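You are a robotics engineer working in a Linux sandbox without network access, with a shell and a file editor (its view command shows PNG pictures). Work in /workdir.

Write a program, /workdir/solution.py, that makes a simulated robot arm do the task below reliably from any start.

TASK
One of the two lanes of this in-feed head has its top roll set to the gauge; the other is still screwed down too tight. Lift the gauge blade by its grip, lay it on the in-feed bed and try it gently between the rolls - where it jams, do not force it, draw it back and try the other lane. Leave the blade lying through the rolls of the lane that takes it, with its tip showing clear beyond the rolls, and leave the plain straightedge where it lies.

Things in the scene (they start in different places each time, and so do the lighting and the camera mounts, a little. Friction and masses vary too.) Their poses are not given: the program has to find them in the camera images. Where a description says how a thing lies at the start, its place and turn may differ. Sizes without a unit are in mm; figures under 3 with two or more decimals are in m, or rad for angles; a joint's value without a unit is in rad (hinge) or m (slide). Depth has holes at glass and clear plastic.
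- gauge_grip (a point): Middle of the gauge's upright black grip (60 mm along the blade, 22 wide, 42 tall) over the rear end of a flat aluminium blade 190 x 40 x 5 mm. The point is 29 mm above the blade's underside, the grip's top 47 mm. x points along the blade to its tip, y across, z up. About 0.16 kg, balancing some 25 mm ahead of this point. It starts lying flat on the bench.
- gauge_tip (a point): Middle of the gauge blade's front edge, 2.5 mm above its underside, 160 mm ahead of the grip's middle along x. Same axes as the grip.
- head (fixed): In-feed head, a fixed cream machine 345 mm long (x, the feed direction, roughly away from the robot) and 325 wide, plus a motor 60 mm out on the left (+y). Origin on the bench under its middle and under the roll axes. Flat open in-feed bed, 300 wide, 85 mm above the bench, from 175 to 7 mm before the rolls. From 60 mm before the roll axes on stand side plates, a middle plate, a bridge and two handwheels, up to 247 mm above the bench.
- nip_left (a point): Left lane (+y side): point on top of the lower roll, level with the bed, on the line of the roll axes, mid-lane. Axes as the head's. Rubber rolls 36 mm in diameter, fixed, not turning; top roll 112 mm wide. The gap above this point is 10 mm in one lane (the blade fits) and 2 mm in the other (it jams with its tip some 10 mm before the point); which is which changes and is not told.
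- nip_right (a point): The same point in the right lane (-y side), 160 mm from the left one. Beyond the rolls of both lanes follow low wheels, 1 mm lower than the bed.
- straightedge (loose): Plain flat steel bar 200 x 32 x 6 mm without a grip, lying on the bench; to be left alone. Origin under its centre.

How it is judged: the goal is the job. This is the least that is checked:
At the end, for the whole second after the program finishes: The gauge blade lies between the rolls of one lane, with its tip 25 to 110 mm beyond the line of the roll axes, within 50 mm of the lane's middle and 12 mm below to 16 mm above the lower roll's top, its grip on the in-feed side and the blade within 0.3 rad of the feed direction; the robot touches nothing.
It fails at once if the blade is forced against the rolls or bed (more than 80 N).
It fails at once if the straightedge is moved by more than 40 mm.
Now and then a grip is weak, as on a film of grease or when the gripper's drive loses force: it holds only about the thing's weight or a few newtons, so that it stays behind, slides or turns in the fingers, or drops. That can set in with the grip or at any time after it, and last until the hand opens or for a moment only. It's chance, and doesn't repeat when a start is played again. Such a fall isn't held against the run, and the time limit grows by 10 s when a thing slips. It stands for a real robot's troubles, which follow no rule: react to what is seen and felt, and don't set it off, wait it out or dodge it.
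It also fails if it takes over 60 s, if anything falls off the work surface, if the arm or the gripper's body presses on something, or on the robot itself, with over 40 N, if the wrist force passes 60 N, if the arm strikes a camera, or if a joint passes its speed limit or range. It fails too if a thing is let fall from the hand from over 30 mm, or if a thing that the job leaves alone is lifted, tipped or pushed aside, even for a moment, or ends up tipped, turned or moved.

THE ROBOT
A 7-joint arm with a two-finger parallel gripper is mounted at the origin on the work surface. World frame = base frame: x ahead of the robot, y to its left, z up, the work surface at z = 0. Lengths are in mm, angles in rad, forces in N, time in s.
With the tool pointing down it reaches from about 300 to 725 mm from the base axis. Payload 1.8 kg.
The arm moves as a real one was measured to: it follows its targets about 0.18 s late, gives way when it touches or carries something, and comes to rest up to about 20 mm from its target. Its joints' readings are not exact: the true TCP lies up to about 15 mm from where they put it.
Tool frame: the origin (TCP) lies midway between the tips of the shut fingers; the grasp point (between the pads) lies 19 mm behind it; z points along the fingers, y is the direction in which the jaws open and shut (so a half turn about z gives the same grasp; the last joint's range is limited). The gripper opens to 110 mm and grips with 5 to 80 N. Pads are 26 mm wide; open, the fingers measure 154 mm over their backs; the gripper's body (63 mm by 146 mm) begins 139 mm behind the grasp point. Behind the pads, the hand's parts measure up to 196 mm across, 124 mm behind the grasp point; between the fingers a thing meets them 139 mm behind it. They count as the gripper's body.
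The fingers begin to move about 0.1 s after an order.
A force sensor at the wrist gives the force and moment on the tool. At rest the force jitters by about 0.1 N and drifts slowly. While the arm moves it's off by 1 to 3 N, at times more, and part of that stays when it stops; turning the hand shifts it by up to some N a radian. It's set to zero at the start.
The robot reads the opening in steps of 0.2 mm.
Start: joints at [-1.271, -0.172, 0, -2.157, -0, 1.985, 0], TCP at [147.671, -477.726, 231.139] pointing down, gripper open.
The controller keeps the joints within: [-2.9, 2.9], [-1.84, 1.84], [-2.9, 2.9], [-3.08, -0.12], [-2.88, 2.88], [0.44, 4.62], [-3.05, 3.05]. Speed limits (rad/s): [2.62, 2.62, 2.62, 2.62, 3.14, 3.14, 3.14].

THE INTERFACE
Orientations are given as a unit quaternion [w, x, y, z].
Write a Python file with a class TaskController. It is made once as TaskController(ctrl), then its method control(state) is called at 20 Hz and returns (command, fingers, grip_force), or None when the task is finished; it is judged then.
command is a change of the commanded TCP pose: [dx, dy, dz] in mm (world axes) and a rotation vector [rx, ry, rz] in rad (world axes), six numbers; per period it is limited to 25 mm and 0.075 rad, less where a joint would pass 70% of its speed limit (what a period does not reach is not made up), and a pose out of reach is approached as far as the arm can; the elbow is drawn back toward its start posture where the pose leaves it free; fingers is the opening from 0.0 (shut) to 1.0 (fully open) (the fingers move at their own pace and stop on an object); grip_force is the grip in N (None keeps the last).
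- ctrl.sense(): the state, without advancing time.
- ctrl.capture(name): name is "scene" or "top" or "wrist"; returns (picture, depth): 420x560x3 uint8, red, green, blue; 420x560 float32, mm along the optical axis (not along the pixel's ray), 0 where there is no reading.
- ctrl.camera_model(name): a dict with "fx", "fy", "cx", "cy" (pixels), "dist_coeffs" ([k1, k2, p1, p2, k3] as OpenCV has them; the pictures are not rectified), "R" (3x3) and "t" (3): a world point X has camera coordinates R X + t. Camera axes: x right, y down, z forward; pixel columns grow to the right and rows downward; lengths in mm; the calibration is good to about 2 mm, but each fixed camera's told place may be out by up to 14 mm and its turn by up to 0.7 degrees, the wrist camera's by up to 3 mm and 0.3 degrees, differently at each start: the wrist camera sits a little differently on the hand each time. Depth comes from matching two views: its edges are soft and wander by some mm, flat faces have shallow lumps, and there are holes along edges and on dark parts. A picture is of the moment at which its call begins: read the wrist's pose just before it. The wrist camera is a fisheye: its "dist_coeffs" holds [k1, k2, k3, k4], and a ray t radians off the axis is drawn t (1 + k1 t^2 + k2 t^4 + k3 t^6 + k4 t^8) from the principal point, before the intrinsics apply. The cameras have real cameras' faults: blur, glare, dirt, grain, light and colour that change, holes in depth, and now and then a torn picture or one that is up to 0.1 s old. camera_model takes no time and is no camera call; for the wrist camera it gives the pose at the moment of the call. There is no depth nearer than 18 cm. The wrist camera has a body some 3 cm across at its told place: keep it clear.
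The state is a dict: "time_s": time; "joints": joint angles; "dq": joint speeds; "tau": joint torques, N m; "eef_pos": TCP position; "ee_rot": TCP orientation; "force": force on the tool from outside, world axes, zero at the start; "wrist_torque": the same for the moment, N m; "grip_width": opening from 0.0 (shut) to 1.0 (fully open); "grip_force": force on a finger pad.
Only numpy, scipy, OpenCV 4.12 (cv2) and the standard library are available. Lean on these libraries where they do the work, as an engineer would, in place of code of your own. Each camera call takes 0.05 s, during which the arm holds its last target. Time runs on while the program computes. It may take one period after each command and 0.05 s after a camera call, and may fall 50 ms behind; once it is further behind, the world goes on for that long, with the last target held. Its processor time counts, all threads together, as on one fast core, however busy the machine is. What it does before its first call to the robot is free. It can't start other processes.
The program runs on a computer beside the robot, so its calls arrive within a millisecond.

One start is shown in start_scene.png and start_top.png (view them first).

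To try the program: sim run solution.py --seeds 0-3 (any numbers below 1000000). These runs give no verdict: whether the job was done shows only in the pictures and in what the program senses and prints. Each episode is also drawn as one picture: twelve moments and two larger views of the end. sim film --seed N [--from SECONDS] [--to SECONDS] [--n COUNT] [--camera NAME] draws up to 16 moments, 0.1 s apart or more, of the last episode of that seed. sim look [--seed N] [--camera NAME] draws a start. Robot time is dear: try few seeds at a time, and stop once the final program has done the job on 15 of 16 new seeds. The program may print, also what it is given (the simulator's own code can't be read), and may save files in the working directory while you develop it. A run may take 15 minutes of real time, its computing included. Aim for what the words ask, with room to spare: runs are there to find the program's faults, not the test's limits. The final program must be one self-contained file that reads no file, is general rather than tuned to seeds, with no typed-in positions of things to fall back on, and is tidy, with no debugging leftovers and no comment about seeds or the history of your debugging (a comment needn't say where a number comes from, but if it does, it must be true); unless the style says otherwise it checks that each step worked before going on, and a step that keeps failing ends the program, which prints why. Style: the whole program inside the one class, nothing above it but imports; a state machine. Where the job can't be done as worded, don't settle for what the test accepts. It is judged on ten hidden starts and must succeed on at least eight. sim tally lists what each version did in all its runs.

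View /workdir/start_scene.png

View /workdir/start_top.png

```bash
cd /workdir; ls -la; sim --help; nproc; python3 -c "import numpy, scipy, cv2; print(numpy.__version__, scipy.__version__, cv2.__version__)"; python3 -c "import matplotlib"
```

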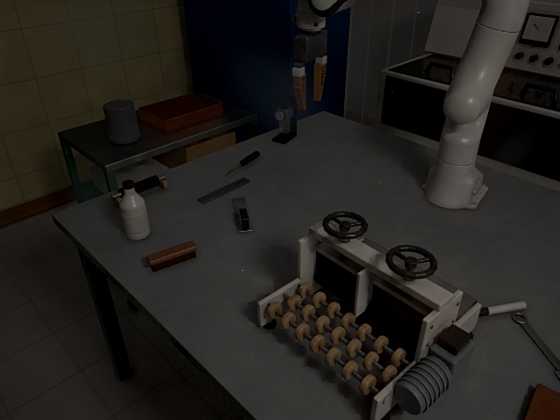

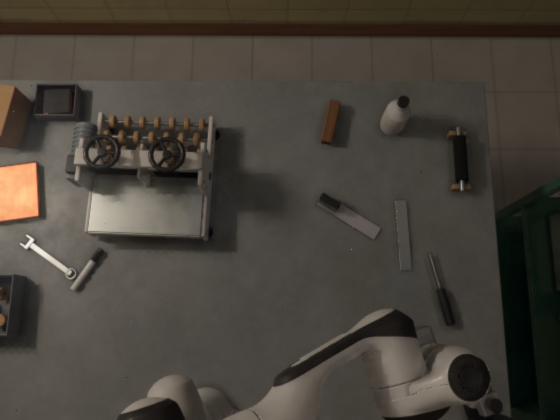

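```text
total 484
drwxr-xr-x  3 agent agent   4096 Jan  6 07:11 .
drwxr-xr-x 23 root  root    4096 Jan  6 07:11 ..
drwxr-xr-x  2 agent agent   4096 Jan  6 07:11 pics
-rw-r--r--  1 agent agent 272245 Jan  1  1970 start_scene.png
-rw-r--r--  1 agent agent 207834 Jan  1  1970 start_top.png
usage: sim [-h] {run,look,film,tally} ...

positional arguments:
  {run,look,film,tally}

options:
  -h, --help            show this help message and exit
4
2.3.5 1.16.1 4.12.0
Traceback (most recent call last):
  File "<string>", line 1, in <module>
    import matplotlib
ModuleNotFoundError: No module named 'matplotlib'
```

```bash
cd /workdir; sim run --help; sim look --help; sim film --help; ls pics
mkdir -p data
cat > grab.py <<'E'
import numpy as np, pickle, time, os
class TaskController:
    def __init__(s, ctrl):
        s.c=ctrl
    def control(s, st):
        d={'st':st}
        for n in ('scene','top','wrist'):
            m=s.c.camera_model(n); p,z=s.c.capture(n); d[n]=(m,p,z)
            print(n,m)
        print(st)
        k=len(os.listdir('data'))
        pickle.dump(d,open('data/g%d.pkl'%k,'wb'))
        return None
E
sim run grab.py --seeds 0-5; ls data pics
```

```text
usage: sim run [-h] [--seeds SEEDS] [--film] program

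positional arguments:
  program

options:
  -h, --help     show this help message and exit
  --seeds SEEDS
  --film
usage: sim look [-h] [--seed SEED] [--camera CAMERA]

options:
  -h, --help       show this help message and exit
  --seed SEED
  --camera CAMERA
usage: sim film [-h] [--seed SEED] [--from START] [--to STOP] [--n N]
                [--camera CAMERA]

options:
  -h, --help       show this help message and exit
  --seed SEED
  --from START
  --to STOP
  --n N
  --camera CAMERA
seed 0: ran (1.45 s)
  peaks (forces smoothed over 0.04 s; joint_speed as a share of its limit): {'wrist_N': 0.06, 'joint_speed': 0.0}
  printed:
    scene {'fx': 470.0675, 'fy': 470.0675, 'cx': 279.5, 'cy': 209.5, 'dist_coeffs': array([0., 0., 0., 0., 0.]), 'R': array([[-0.70568289,  0.70839759,  0.0135838 ],
           [ 0.37872083,  0.39333408, -0.83777016],
           [-0.59881733, -0.58605559, -0.54585405]]), 't': array([ 507.8035336 ,  -53.63345952, 1532.46060767])}
    top {'fx': 535.5583333333334, 'fy': 534.8816666666668, 'cx': 279.03333333333336, 'cy': 215.23999999999998, 'dist_coeffs': array([0., 0., 0., 0., 0.]), 'R': array([[ 1.41469167e-02, -9.99895446e-01,  2.99360741e-03],
           [-9.76870419e-01, -1.44598805e-02, -2.13342672e-01],
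           [ 2.13363653e-01,  9.37744795e-05, -9.76972846e-01]]), 't': array([-211.72620614,  532.35905062, 1397.43182538])}
    wrist {'fx': 262.6785, 'fy': 262.8605, 'cx': 271.7545, 'cy': 220.6615, 'dist_coeffs': array([-0.02291,  0.00038, -0.00085, -0.00023]), 'R': array([[-9.55415141e-01, -2.95264681e-01,  8.23034086e-04],
           [-2.86710787e-01,  9.28395433e-01,  2.36387067e-01],
           [-7.05608529e-02,  2.25611810e-01, -9.71658622e-01]]), 't': array([  7.02980366, 454.28271751, 575.35153004])}
    {'time_s': 0.0, 'joints': array([-1.27100794e+00, -1.72923771e-01,  1.51527032e-05, -2.16018011e+00,
           -1.80400732e-07,  1.98522629e+00,  1.50832691e-05]), 'dq': array([-0.00076178, -0.00071792, -0.00096639, -0.00026645,  0.00010665,
            0.00128048,  0.00047456]), 'tau': array([-2.91922950e-02, -2.71476075e+01, -1.82580146e-01,  2.54505958e+01,
            7.61721320e-01,  2.71758428e+00,  1.97529508e-02]), 'eef_pos': array([ 147.29430481, -476.49546862,  230.11506501]), 'ee_rot': array([-6.01373544e-04,  8.04772210e-01, -5.93582900e-01, -8.17695604e-04]), 'force': array([0., 0., 0.]), 'wrist_torque': array([-0.00312758, -0.00202303, -0.00470438]), 'grip_force': 0.0, 'grip_width': 1.0}
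seed 1: ran (1.45 s)
  peaks (forces smoothed over 0.04 s; joint_speed as a share of its limit): {'wrist_N': 0.06, 'joint_speed': 0.0}
  printed:
    scene {'fx': 470.0675, 'fy': 470.0675, 'cx': 279.5, 'cy': 209.5, 'dist_coeffs': array([0., 0., 0., 0., 0.]), 'R': array([[-0.72604381,  0.68744089, -0.01689434],
           [ 0.39365721,  0.3953677 , -0.82989059],
           [-0.56382124, -0.6091875 , -0.55767033]]), 't': array([ 544.85203009,  -90.56158509, 1512.35778857])}
    top {'fx': 535.5583333333334, 'fy': 534.8816666666668, 'cx': 279.03333333333336, 'cy': 215.23999999999998, 'dist_coeffs': array([0., 0., 0., 0., 0.]), 'R': array([[-0.08830774, -0.99607215, -0.00648143],
           [-0.97158623,  0.08756775, -0.21989109],
           [ 0.21959496, -0.01312082, -0.9755029 ]]), 't': array([-151.37385622,  543.99673053, 1369.9175293 ])}
    wrist {'fx': 262.6785, 'fy': 262.8605, 'cx': 271.7545, 'cy': 220.6615, 'dist_coeffs': array([-0.02291,  0.00038, -0.00085, -0.00023]), 'R': array([[-9.55415141e-01, -2.95264681e-01,  8.23034086e-04],
           [-2.86710787e-01,  9.28395433e-01,  2.36387067e-01],
           [-7.05608529e-02,  2.25611810e-01, -9.71658622e-01]]), 't': array([  7.02859835, 454.28193652, 575.35410453])}
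    {'time_s': 0.0, 'joints': array([-1.27099832e+00, -1.72914952e-01,  1.73221272e-06, -2.16018969e+00,
            2.53805182e-06,  1.98525174e+00, -3.93780610e-06]), 'dq': array([-0.0006402 , -0.00040915,  0.00061985,  0.0004528 ,  0.00021102,
            0.00064939,  0.00071276]), 'tau': array([-2.51106197e-02, -2.71172359e+01, -1.67979439e-01,  2.54867497e+01,
            7.88775903e-01,  2.72924908e+00,  1.92774142e-02]), 'eef_pos': array([ 147.29469358, -476.49938808,  230.1083687 ]), 'ee_rot': array([-6.01218670e-04,  8.04776466e-01, -5.93577136e-01, -8.13426079e-04]), 'force': array([0., 0., 0.]), 'wrist_torque': array([ 0.00464233, -0.01062143,  0.00314246]), 'grip_force': 0.0, 'grip_width': 1.0}
seed 2: ran (1.45 s)
  peaks (forces smoothed over 0.04 s; joint_speed as a share of its limit): {'wrist_N': 0.06, 'joint_speed': 0.0}
  printed:
    scene {'fx': 470.0675, 'fy': 470.0675, 'cx': 279.5, 'cy': 209.5, 'dist_coeffs': array([0., 0., 0., 0., 0.]), 'R': array([[-0.73371693,  0.67913743,  0.02077998],
           [ 0.35597942,  0.41027818, -0.83961328],
           [-0.57873838, -0.60864124, -0.542787  ]]), 't': array([ 510.90755249,  -46.15739496, 1511.89084164])}
    top {'fx': 535.5583333333334, 'fy': 534.8816666666668, 'cx': 279.03333333333336, 'cy': 215.23999999999998, 'dist_coeffs': array([0., 0., 0., 0., 0.]), 'R': array([[ 0.11012329, -0.99391528, -0.0022952 ],
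           [-0.96950407, -0.10690934, -0.2205272 ],
           [ 0.21893998,  0.02651038, -0.97537812]]), 't': array([-232.40399164,  512.8419467 , 1386.76409217])}
    wrist {'fx': 262.6785, 'fy': 262.8605, 'cx': 271.7545, 'cy': 220.6615, 'dist_coeffs': array([-0.02291,  0.00038, -0.00085, -0.00023]), 'R': array([[-9.55415141e-01, -2.95264681e-01,  8.23034086e-04],
           [-2.86710787e-01,  9.28395433e-01,  2.36387067e-01],
           [-7.05608529e-02,  2.25611810e-01, -9.71658622e-01]]), 't': array([  7.02709488, 454.27853527, 575.35647356])}
    {'time_s': 0.0, 'joints': array([-1.27098536e+00, -1.72914622e-01,  7.92150385e-06, -2.16018101e+00,
           -7.93182362e-06,  1.98525947e+00,  2.47552048e-06]), 'dq': array([ 5.87912441e-04, -7.74268712e-05,  2.20426672e-04, -8.72578964e-04,
            1.08383178e-04,  2.25162508e-04,  4.55752600e-04]), 'tau': array([-2.97402093e-02, -2.71451136e+01, -2.13372108e-01,  2.54502645e+01,
            7.70041927e-01,  2.71964555e+00, -1.30986727e-02]), 'eef_pos': array([ 147.30271457, -476.50358167,  230.11297476]), 'ee_rot': array([-5.92155141e-04,  8.04781477e-01, -5.93570356e-01, -8.10125284e-04]), 'force': array([0., 0., 0.]), 'wrist_torque': array([ 0.00116915,  0.00609955, -0.00332204]), 'grip_force': 0.0, 'grip_width': 1.0}
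seed 3: ran (1.45 s)
  peaks (forces smoothed over 0.04 s; joint_speed as a share of its limit): {'wrist_N': 0.06, 'joint_speed': 0.0}
  printed:
    scene {'fx': 470.0675, 'fy': 470.0675, 'cx': 279.5, 'cy': 209.5, 'dist_coeffs': array([0., 0., 0., 0., 0.]), 'R': array([[-0.73260185,  0.68062585, -0.00655596],
           [ 0.36111127,  0.38048694, -0.85136851],
           [-0.57696896, -0.62608158, -0.5245271 ]]), 't': array([ 542.98547584,  -32.56413618, 1518.86980802])}
    top {'fx': 535.5583333333334, 'fy': 534.8816666666668, 'cx': 279.03333333333336, 'cy': 215.23999999999998, 'dist_coeffs': array([0., 0., 0., 0., 0.]), 'R': array([[ 1.50220608e-02, -9.99882994e-01,  2.88713519e-03],
           [-9.83303969e-01, -1.52965561e-02, -1.81326557e-01],
           [ 1.81349504e-01, -1.15032915e-04, -9.83418702e-01]]), 't': array([-223.95084882,  511.05973965, 1426.74585107])}
    wrist {'fx': 262.6785, 'fy': 262.8605, 'cx': 271.7545, 'cy': 220.6615, 'dist_coeffs': array([-0.02291,  0.00038, -0.00085, -0.00023]), 'R': array([[-9.55415141e-01, -2.95264681e-01,  8.23034086e-04],
           [-2.86710787e-01,  9.28395433e-01,  2.36387067e-01],
           [-7.05608529e-02,  2.25611810e-01, -9.71658622e-01]]), 't': array([  7.02902773, 454.28102746, 575.35279519])}
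    {'time_s': 0.0, 'joints': array([-1.27099470e+00, -1.72916354e-01, -1.69015043e-06, -2.16018210e+00,
            1.54899381e-05,  1.98524667e+00,  5.51000800e-06]), 'dq': array([ 1.53925994e-04,  8.66625037e-05, -4.41898504e-04, -6.78999695e-04,
           -2.94420301e-04, -4.87578765e-04,  3.47329867e-04]), 'tau': array([ 1.09482150e-03, -2.71321439e+01, -1.97515461e-01,  2.54225276e+01,
            7.69252323e-01,  2.73727396e+00,  2.56160847e-02]), 'eef_pos': array([ 147.29885697, -476.49980483,  230.11220572]), 'ee_rot': array([-6.05056770e-04,  8.04772186e-01, -5.93582943e-01, -8.08160133e-04]), 'force': array([0., 0., 0.]), 'wrist_torque': array([-0.00308967, -0.0042952 , -0.00656811]), 'grip_force': 0.0, 'grip_width': 1.0}
seed 4: ran (1.45 s)
  peaks (forces smoothed over 0.04 s; joint_speed as a share of its limit): {'wrist_N': 0.06, 'joint_speed': 0.0}
  printed:
    scene {'fx': 470.0675, 'fy': 470.0675, 'cx': 279.5, 'cy': 209.5, 'dist_coeffs': array([0., 0., 0., 0., 0.]), 'R': array([[-0.71086132,  0.70300159,  0.0215625 ],
           [ 0.34347728,  0.37374419, -0.86159076],
           [-0.61375854, -0.60506532, -0.50714536]]), 't': array([ 5.04372490e+02, -3.85936272e-01,  1.54762092e+03])}
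    top {'fx': 535.5583333333334, 'fy': 534.8816666666668, 'cx': 279.03333333333336, 'cy': 215.23999999999998, 'dist_coeffs': array([0., 0., 0., 0., 0.]), 'R': array([[-3.44637656e-02, -9.99376995e-01, -7.60728593e-03],
           [-9.76185771e-01,  3.52933352e-02, -2.14046074e-01],
           [ 2.14181209e-01,  4.92905510e-05, -9.76793943e-01]]), 't': array([-191.40528772,  550.35272557, 1391.22619497])}
    wrist {'fx': 262.6785, 'fy': 262.8605, 'cx': 271.7545, 'cy': 220.6615, 'dist_coeffs': array([-0.02291,  0.00038, -0.00085, -0.00023]), 'R': array([[-9.55415141e-01, -2.95264681e-01,  8.23034086e-04],
           [-2.86710787e-01,  9.28395433e-01,  2.36387067e-01],
           [-7.05608529e-02,  2.25611810e-01, -9.71658622e-01]]), 't': array([  7.02856838, 454.28297253, 575.35451569])}
    {'time_s': 0.0, 'joints': array([-1.27099605e+00, -1.72914547e-01,  5.20405952e-06, -2.16017439e+00,
            4.54545951e-06,  1.98524602e+00, -1.53730094e-05]), 'dq': array([-1.70751994e-04, -7.42793676e-04, -6.59518365e-04, -7.03692050e-05,
            2.44521709e-05, -1.48247870e-04,  3.45174190e-04]), 'tau': array([-1.88408543e-02, -2.71696934e+01, -2.08614208e-01,  2.54558343e+01,
            7.55435932e-01,  2.75962907e+00, -2.04561747e-02]), 'eef_pos': array([ 147.29922314, -476.50271745,  230.11488796]), 'ee_rot': array([-5.98997389e-04,  8.04781311e-01, -5.93570575e-01, -8.09365670e-04]), 'force': array([0., 0., 0.]), 'wrist_torque': array([ 0.01219971, -0.00876234,  0.0131011 ]), 'grip_force': 0.0, 'grip_width': 1.0}
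seed 5: ran (1.45 s)
  peaks (forces smoothed over 0.04 s; joint_speed as a share of its limit): {'wrist_N': 0.06, 'joint_speed': 0.0}
  printed:
    scene {'fx': 470.0675, 'fy': 470.0675, 'cx': 279.5, 'cy': 209.5, 'dist_coeffs': array([0., 0., 0., 0., 0.]), 'R': array([[-7.26641432e-01,  6.87016698e-01, -5.33773226e-04],
           [ 3.57268887e-01,  3.77211061e-01, -8.54441781e-01],
           [-5.86814426e-01, -6.21063500e-01, -5.19546877e-01]]), 't': array([ 551.59756225,  -25.10306698, 1538.02114813])}
    top {'fx': 535.5583333333334, 'fy': 534.8816666666668, 'cx': 279.03333333333336, 'cy': 215.23999999999998, 'dist_coeffs': array([0., 0., 0., 0., 0.]), 'R': array([[-3.54828358e-02, -9.99370155e-01, -5.12475992e-04],
           [-9.77376046e-01,  3.48089134e-02, -2.08625032e-01],
           [ 2.08511469e-01, -6.90172600e-03, -9.77995569e-01]]), 't': array([-195.22086049,  534.2845435 , 1404.86936139])}
    wrist {'fx': 262.6785, 'fy': 262.8605, 'cx': 271.7545, 'cy': 220.6615, 'dist_coeffs': array([-0.02291,  0.00038, -0.00085, -0.00023]), 'R': array([[-9.55415141e-01, -2.95264681e-01,  8.23034086e-04],
           [-2.86710787e-01,  9.28395433e-01,  2.36387067e-01],
           [-7.05608529e-02,  2.25611810e-01, -9.71658622e-01]]), 't': array([  7.02787744, 454.27884873, 575.3547571 ])}
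    {'time_s': 0.0, 'joints': array([-1.27099397e+00, -1.72924751e-01,  2.70180414e-06, -2.16019678e+00,
            6.37355081e-06,  1.98523393e+00, -1.82876800e-05]), 'dq': array([-3.38163683e-04, -1.11057743e-03, -2.49981940e-05, -2.79413046e-04,
            7.20562960e-05, -1.03030761e-03, -1.36868509e-04]), 'tau': array([-6.17296063e-03, -2.71770701e+01, -1.80778210e-01,  2.54085478e+01,
            7.49955315e-01,  2.71210283e+00,  3.21471175e-02]), 'eef_pos': array([ 147.29580814, -476.49042181,  230.10835622]), 'ee_rot': array([-6.07050908e-04,  8.04781832e-01, -5.93569848e-01, -8.18510203e-04]), 'force': array([0., 0., 0.]), 'wrist_torque': array([-0.00103102,  0.0027597 ,  0.00442383]), 'grip_force': 0.0, 'grip_width': 1.0}
6 run
data:
g0.pkl
g1.pkl
g2.pkl
g3.pkl
g4.pkl
g5.pkl

pics:
```

```bash
cd /workdir; cat > v.py <<'E'
import pickle,numpy as np,cv2
def cloud(m,z):
    v,u=np.mgrid[:420,:560]
    x=(u-m['cx'])/m['fx'];y=(v-m['cy'])/m['fy']
    P=np.dstack([x*z,y*z,z])
    return (P-m['t'])@m['R']
rows=[]
for k in range(6):
    d=pickle.load(open(f'data/g{k}.pkl','rb'))
    m,p,z=d['top']
    W=cloud(m,z)
    print(-m['R'].T@m['t'], -d['scene'][0]['R'].T@d['scene'][0]['t'])
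    h=cv2.applyColorMap(np.clip((W[...,2]+20)*2,0,255).astype('uint8'),cv2.COLORMAP_TURBO);h[z==0]=0
    rows.append(np.hstack([p[...,::-1],h,d['scene'][1][...,::-1]]))
cv2.imwrite('a.png',np.vstack(rows[:3]));cv2.imwrite('b.png',np.vstack(rows[3:]))
cv2.imwrite('c.png',d['wrist'][1][...,::-1])
from scipy.spatial.transform import Rotation as R
st=d['st'];Rt=R.from_quat(st['ee_rot'],scalar_first=True).as_matrix();m=d['wrist'][0]
print(Rt,Rt.T@(-m['R'].T@m['t']-st['eef_pos']),Rt.T@m['R'].T)
E
python3 v.py
```

View /workdir/a.png

View /workdir/b.png

View /workdir/c.png

```text
[ 247.1516206  -215.94306857 1496.40383295] [1285.89217169  593.75668839  772.52408468]
[ 219.17734618 -212.9259359  1465.18154565] [1266.28186356  592.16004409  771.26368612]
[ 224.87992272 -204.13726452 1479.46167551] [1296.32434538  559.47617757  784.66941388]
[ 214.3452693  -180.44141685 1454.99743122] [1283.93610956  582.56102268  777.44577782]
[ 222.3385505 -203.9997425 1485.3210947] [1312.31518512  585.72121609  777.91940372]
[ 232.67544396 -210.77839876 1475.28608638] [1308.53700746  581.98131991  773.66072076]
[[ 2.95346634e-01 -9.55389981e-01 -5.91630280e-04]
 [-9.55388042e-01 -2.95347227e-01  1.92495510e-03]
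 [-2.01381918e-03 -3.29251595e-06 -9.99997972e-01]] [  78.21852343   -7.35675483 -221.69882692] [[-8.79585325e-05 -9.72133001e-01 -2.34429991e-01]
 [ 9.99999655e-01 -2.79181970e-04  7.82508686e-04]
 [-8.26151144e-04 -2.34429841e-01  9.72132690e-01]]
```

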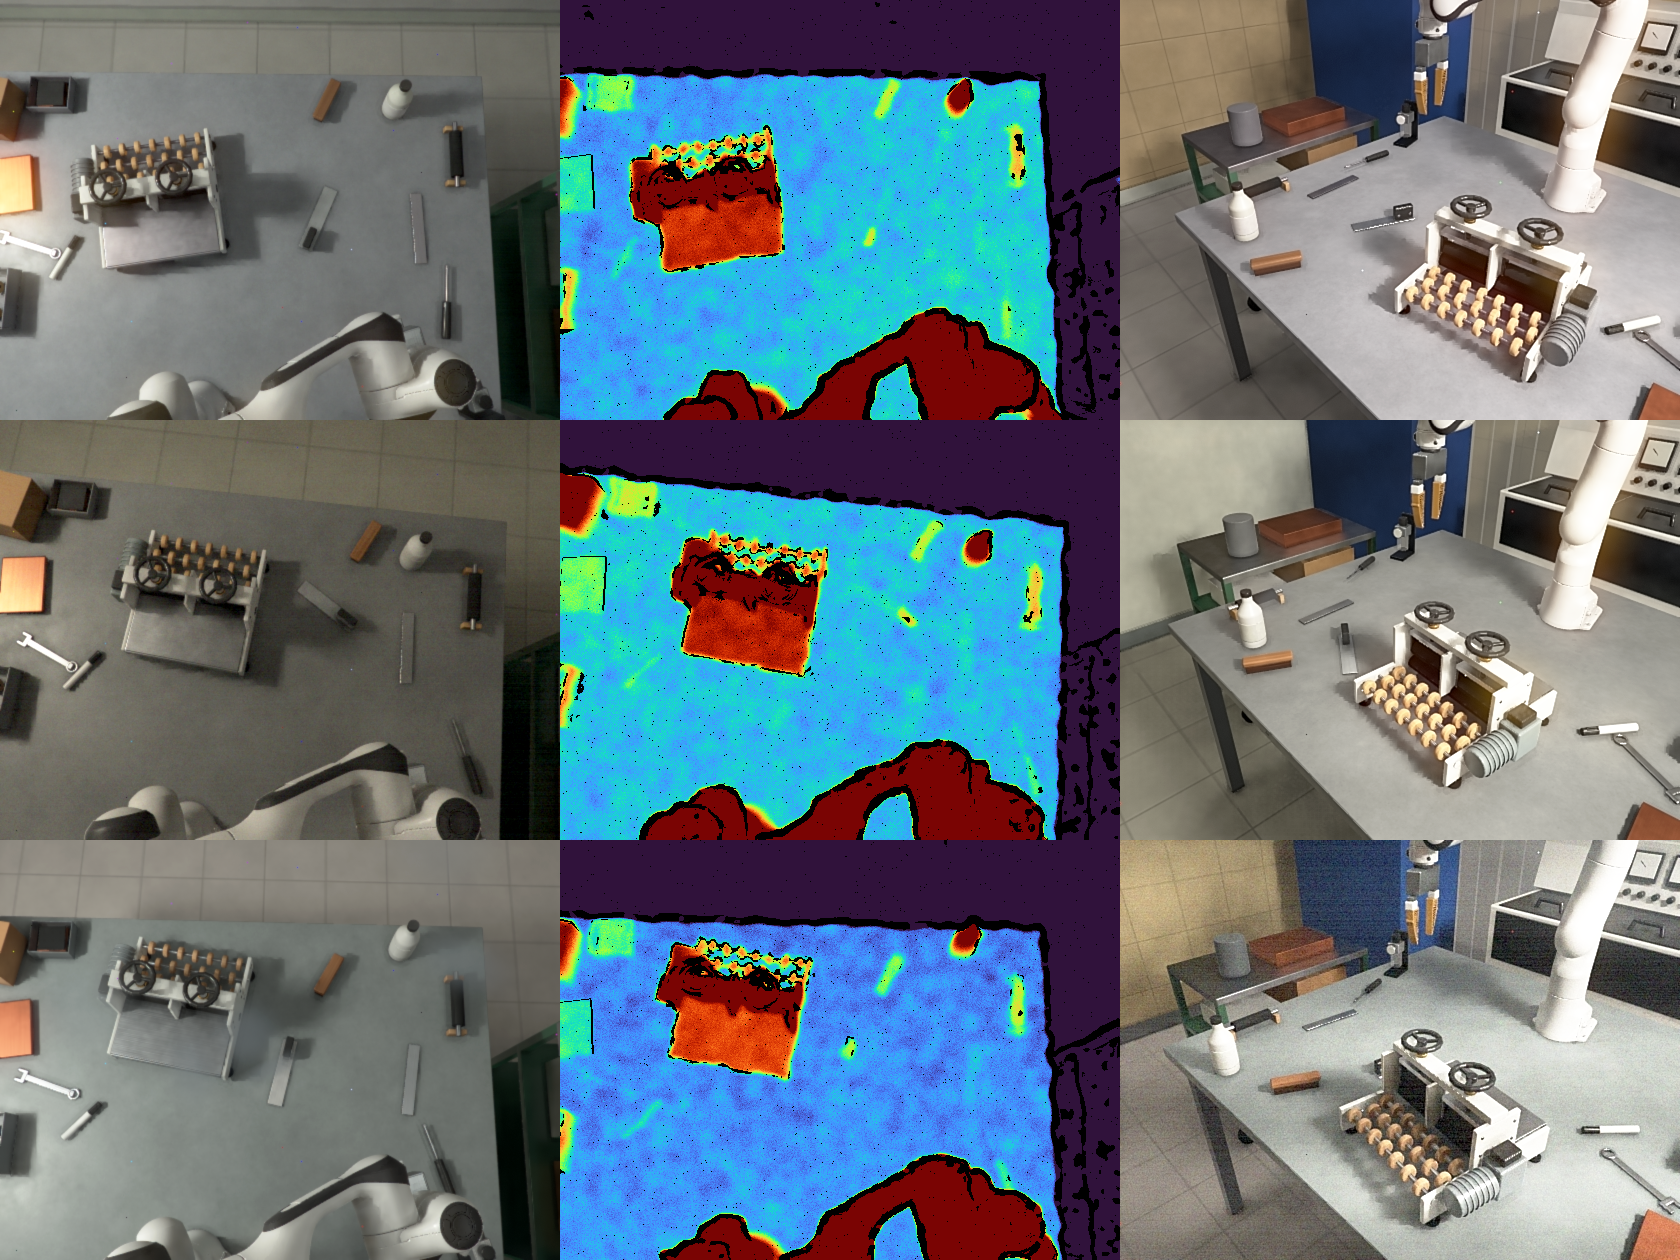

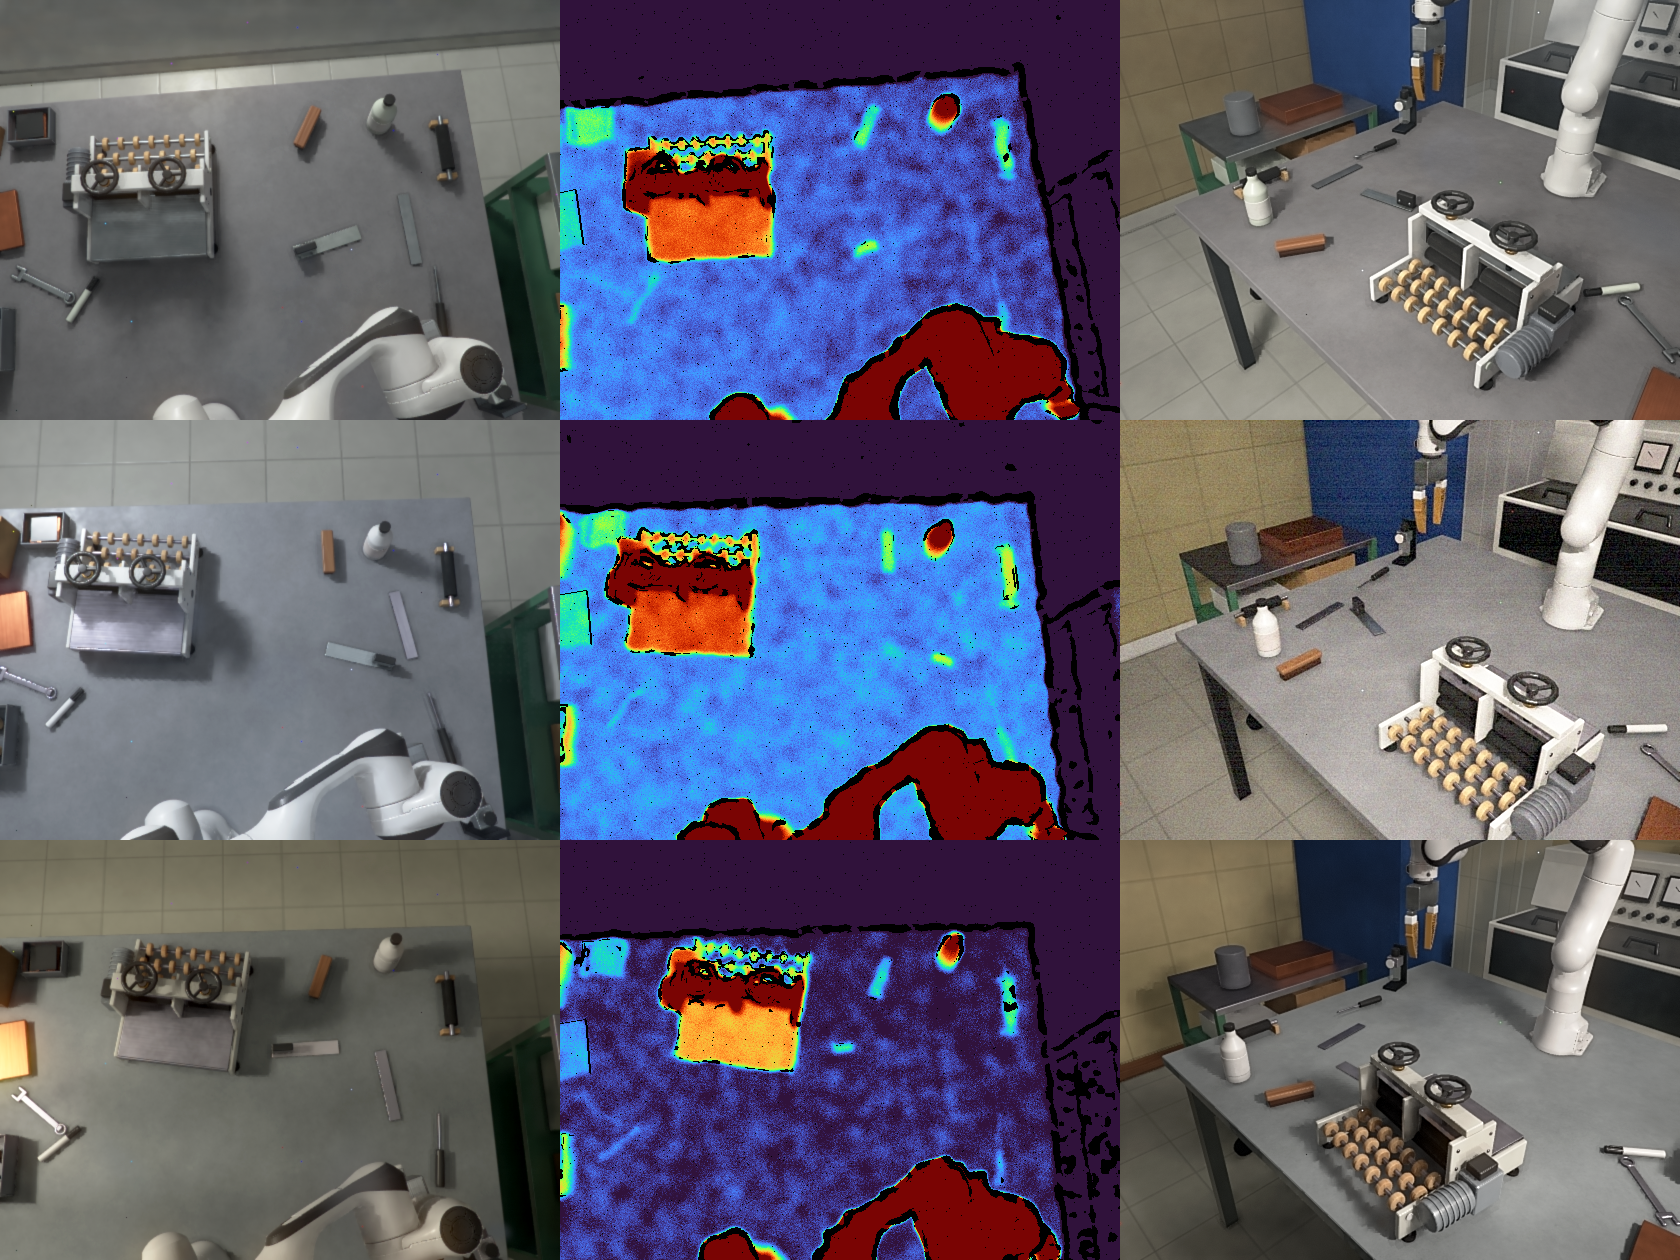

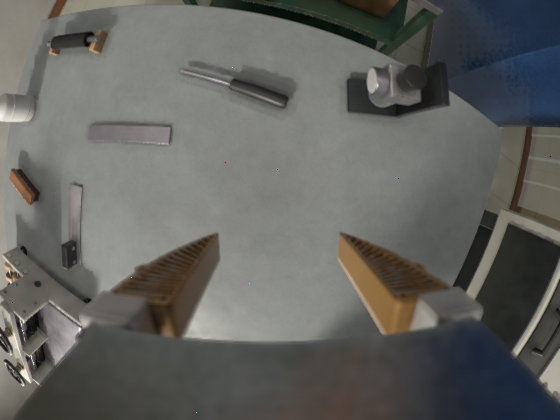

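```bash
cd /workdir; cat > v2.py <<'E'
import pickle,numpy as np,cv2
from scipy import ndimage as ndi
def cloud(m,z):
    v,u=np.mgrid[:420,:560]
    x=(u-m['cx'])/m['fx'];y=(v-m['cy'])/m['fy']
    P=np.dstack([x*z,y*z,z])
    return (P-m['t'])@m['R']
rows=[]
for k in range(6):
    d=pickle.load(open(f'data/g{k}.pkl','rb'))
    m,p,z=d['top']
    W=cloud(m,z)
    Q=W[(z>0)][::7];sel=abs(Q[:,2])<40
    for tol in (20,10,6,6):
        A=np.c_[Q[:,:2],np.ones(len(Q))]
        c=np.linalg.lstsq(A[sel],Q[sel,2],rcond=None)[0];sel=abs(A@c-Q[:,2])<tol
    H=W[...,2]-W[...,:2]@c[:2]-c[2]
    print(k,c,np.std((A@c-Q[:,2])[sel]))
    g=p.mean(2)
    lab,n=ndi.label(ndi.binary_closing((H>15)&(z>0)))
    for i in range(1,n+1):
        s=(lab==i)&(z>0)
        if s.sum()<25: continue
        r=cv2.minAreaRect(W[s][:,:2].astype('f4'))
        print('   ',s.sum(),np.round(r[0]),np.round(r[1]),round(r[2]),np.percentile(H[s],90).round(),np.median(g[s]/np.median(g)).round(2))
    s=(abs(H-85)<8)&(z>0);s=ndi.binary_opening(ndi.binary_closing(s),np.ones((5,5)));lab,n=ndi.label(s);s=(lab==np.argmax(np.bincount(lab[lab>0])))&(z>0)
    print(' bed',cv2.minAreaRect(W[s][:,:2].astype('f4')))
    h=cv2.applyColorMap(np.clip((H+10)*4,0,255).astype('uint8'),cv2.COLORMAP_TURBO);h[z==0]=0
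    rows.append(np.vstack([cv2.resize(i[130:300,250:430],None,fx=1.8,fy=1.8,interpolation=cv2.INTER_CUBIC) for i in (p[...,::-1],h)]))
cv2.imwrite('a.png',np.hstack(rows))
E
python3 v2.py
```

View /workdir/a.png

```text
0 [-4.50857953e-03 -9.15940214e-03  1.27595584e+01] 3.0419299402262054
    1639 [870. 459.] [119. 148.] 1 37.0 0.48
    1027 [826. 559.] [198.  55.] 2 98.0 0.44
    516 [ 863. -348.] [ 40. 133.] 68 39.0 0.7
    764 [ 865. -558.] [ 77. 128.] 52 145.0 1.19
    707 [ 700. -716.] [190.  52.] 1 50.0 0.3
    14525 [554. 160.] [381. 429.] 9 209.0 1.01
    1659 [600. 527.] [169.  92.] 7 26.0 1.87
    181 [ 459. -303.] [31. 59.] 68 41.0 0.39
    148 [388. 372.] [24. 71.] 62 22.0 1.73
    905 [280. 513.] [174.  54.] 3 60.0 0.63
    262 [ 240. -668.] [ 27. 100.] 87 25.0 0.42
    31 [ 266. -476.] [11. 74.] 2 182.0 0.96
    12636 [ 150. -337.] [179. 379.] 12 683.0 1.12
    33 [ 189. -326.] [17. 33.] 26 217.0 1.02
    1367 [87. -4.] [131.  67.] 74 399.0 0.99
    686 [  37. -677.] [104. 196.] 15 153.0 0.27
    824 [ 37. -49.] [133.  31.] 52 214.0 0.85
    864 [71. 73.] [ 35. 267.] 17 696.0 0.61
 bed ((460.9830322265625, 97.09024810791016), (160.3456573486328, 314.1694030761719), 10.142839431762695)
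1 [2.76627605e-03 3.51298119e-03 1.21345526e+01] 3.060814865678571
    3930 [841. 523.] [249. 204.] 88 112.0 0.58
    574 [ 849. -389.] [ 50. 144.] 63 37.0 0.83
    14101 [615. 104.] [439. 387.] 87 205.0 1.06
    827 [ 839. -533.] [ 86. 135.] 84 144.0 1.22
    2199 [608. 559.] [174. 123.] 12 25.0 2.27
    1011 [ 714. -700.] [ 64. 203.] 87 53.0 0.3
    27 [677. 169.] [38. 11.] 32 98.0 0.89
    262 [ 613. -352.] [75. 37.] 49 44.0 0.4
    739 [303. 522.] [177.  57.] 12 57.0 0.48
    71 [353. 371.] [18. 33.] 63 23.0 1.94
    12108 [ 178. -417.] [196. 595.] 14 687.0 1.24
    221 [ 227. -712.] [97. 27.] 21 24.0 0.32
    3952 [89. 14.] [268.  89.] 74 701.0 0.85
    31 [ 43. 216.] [11. 51.] 17 47.0 1.07
    31 [  62. -406.] [51. 16.] 10 67.0 0.98
 bed ((509.76776123046875, 63.91978454589844), (311.9516906738281, 159.6737060546875), 84.69525146484375)
2 [-5.40777893e-03  5.65476460e-04  5.93550368e+00] 3.070937256013785
    2892 [848. 501.] [210. 210.] 4 93.0 0.49
    809 [ 880. -571.] [ 92. 109.] 1 144.0 1.27
    13741 [690. 112.] [435. 382.] 80 205.0 0.97
    600 [ 787. -346.] [ 47. 142.] 64 40.0 0.69
    913 [ 701. -708.] [189.  57.] 0 51.0 0.41
    1601 [612. 538.] [174.  85.] 7 27.0 1.39
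    271 [ 561. -232.] [47. 64.] 55 43.0 0.6
    206 [356. 327.] [ 22. 127.] 51 21.0 1.47
    715 [303. 517.] [171.  43.] 10 62.0 0.57
    50 [ 274. -474.] [15. 88.] 6 175.0 0.96
    13181 [ 135. -443.] [676. 220.] 89 683.0 1.11
    238 [ 225. -649.] [53. 74.] 89 30.0 0.41
    47 [ 240. -563.] [93. 18.] 79 98.0 0.94
    2702 [93. -5.] [205.  77.] 57 690.0 0.86
    31 [102. 126.] [ 5. 56.] 30 46.0 1.23
    26 [ 110. -299.] [71. 12.] 40 451.0 0.91
    51 [ 42. 197.] [  9. 115.] 25 157.0 1.23
    36 [  38. -609.] [131.  21.] 70 223.0 0.61
 bed ((576.725830078125, 82.46273040771484), (313.77703857421875, 163.84176635742188), 80.04926300048828)
3 [-1.61931346e-03  1.03931598e-02 -3.27578600e+00] 3.084789866410731
    872 [ 818. -522.] [ 90. 139.] 82 146.0 0.95
    35 [ 830. -577.] [14. 61.] 75 41.0 1.1
    590 [ 798. -298.] [ 48. 144.] 66 42.0 1.06
    1695 [862. 493.] [145. 121.] 87 36.0 0.55
    854 [ 695. -684.] [ 56. 188.] 89 49.0 0.37
    14261 [629. 185.] [430. 371.] 88 207.0 0.89
    850 [595. 540.] [160.  56.] 6 24.0 0.8
    335 [ 444. -263.] [42. 80.] 17 49.0 0.62
    114 [401. 319.] [28. 47.] 51 22.0 0.36
    684 [280. 537.] [ 32. 174.] 90 67.0 0.56
    14655 [ 131. -470.] [612. 288.] 84 675.0 1.41
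    46 [322. 367.] [13. 44.] 69 20.0 1.38
    49 [ 173. -655.] [90. 12.] 84 140.0 0.9
    1131 [76. 11.] [149.  57.] 67 382.0 1.9
 bed ((522.556640625, 145.43099975585938), (315.1402893066406, 156.075927734375), 87.20772552490234)
4 [-1.03897253e-03  4.27489276e-05  3.32193342e+00] 3.090430845327229
    15400 [709. 284.] [550. 421.] 84 204.0 0.99
    726 [835. 560.] [210.  45.] 3 69.0 0.53
    797 [ 785. -512.] [92. 77.] 89 143.0 0.91
    507 [ 783. -366.] [134.  43.] 1 40.0 0.83
    859 [ 693. -703.] [ 60. 198.] 88 51.0 0.35
    1413 [612. 527.] [163.  87.] 6 27.0 1.42
    37 [ 484. -354.] [24. 21.] 47 20.0 1.18
    221 [ 457. -497.] [63. 33.] 74 45.0 0.43
    783 [287. 519.] [166.  51.] 6 61.0 0.46
    309 [ 220. -651.] [101.  32.] 14 27.0 0.37
    16024 [ 126. -311.] [943. 248.] 87 676.0 1.23
    485 [109.  -3.] [18. 83.] 1 692.0 0.76
 bed ((571.5382080078125, 189.24923706054688), (305.143798828125, 154.8237762451172), 85.12278747558594)
5 [-3.42250852e-03  3.01877963e-03 -1.43174327e+01] 3.101390949316405
    681 [ 860. -549.] [ 73. 136.] 61 145.0 1.22
    13763 [724.  97.] [438. 382.] 81 204.0 0.99
    1476 [877. 475.] [148. 124.] 88 36.0 0.51
    596 [831. 570.] [204.  40.] 2 73.0 0.35
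    503 [ 785. -339.] [ 43. 129.] 69 40.0 0.63
    68 [784. 156.] [62. 18.] 20 225.0 0.44
    801 [ 692. -707.] [ 65. 198.] 87 50.0 0.32
    1357 [602. 541.] [167.  83.] 5 26.0 2.16
    213 [ 579. -221.] [34. 66.] 1 44.0 0.38
    38 [365. 358.] [16. 25.] 17 21.0 0.57
    765 [282. 531.] [179.  39.] 4 59.0 0.5
    25 [321. 402.] [14. 19.] 69 21.0 1.93
    204 [ 231. -632.] [25. 88.] 81 27.0 0.5
    11941 [ 142. -436.] [515. 258.] 87 673.0 1.08
    25 [ 252. -518.] [46. 12.] 63 50.0 0.94
    91 [ 131. -209.] [22. 82.] 34 317.0 0.99
    40 [ 96. 104.] [ 6. 59.] 21 52.0 1.11
    36 [  66. -149.] [12. 50.] 72 46.0 1.02
    391 [  39. -717.] [113.  67.] 83 161.0 0.49
    401 [52. -4.] [118.  18.] 61 125.0 0.95
    955 [88. 75.] [ 48. 193.] 3 388.0 1.49
 bed ((610.6979370117188, 63.905059814453125), (313.63165283203125, 163.3624267578125), 81.41204071044922)
```

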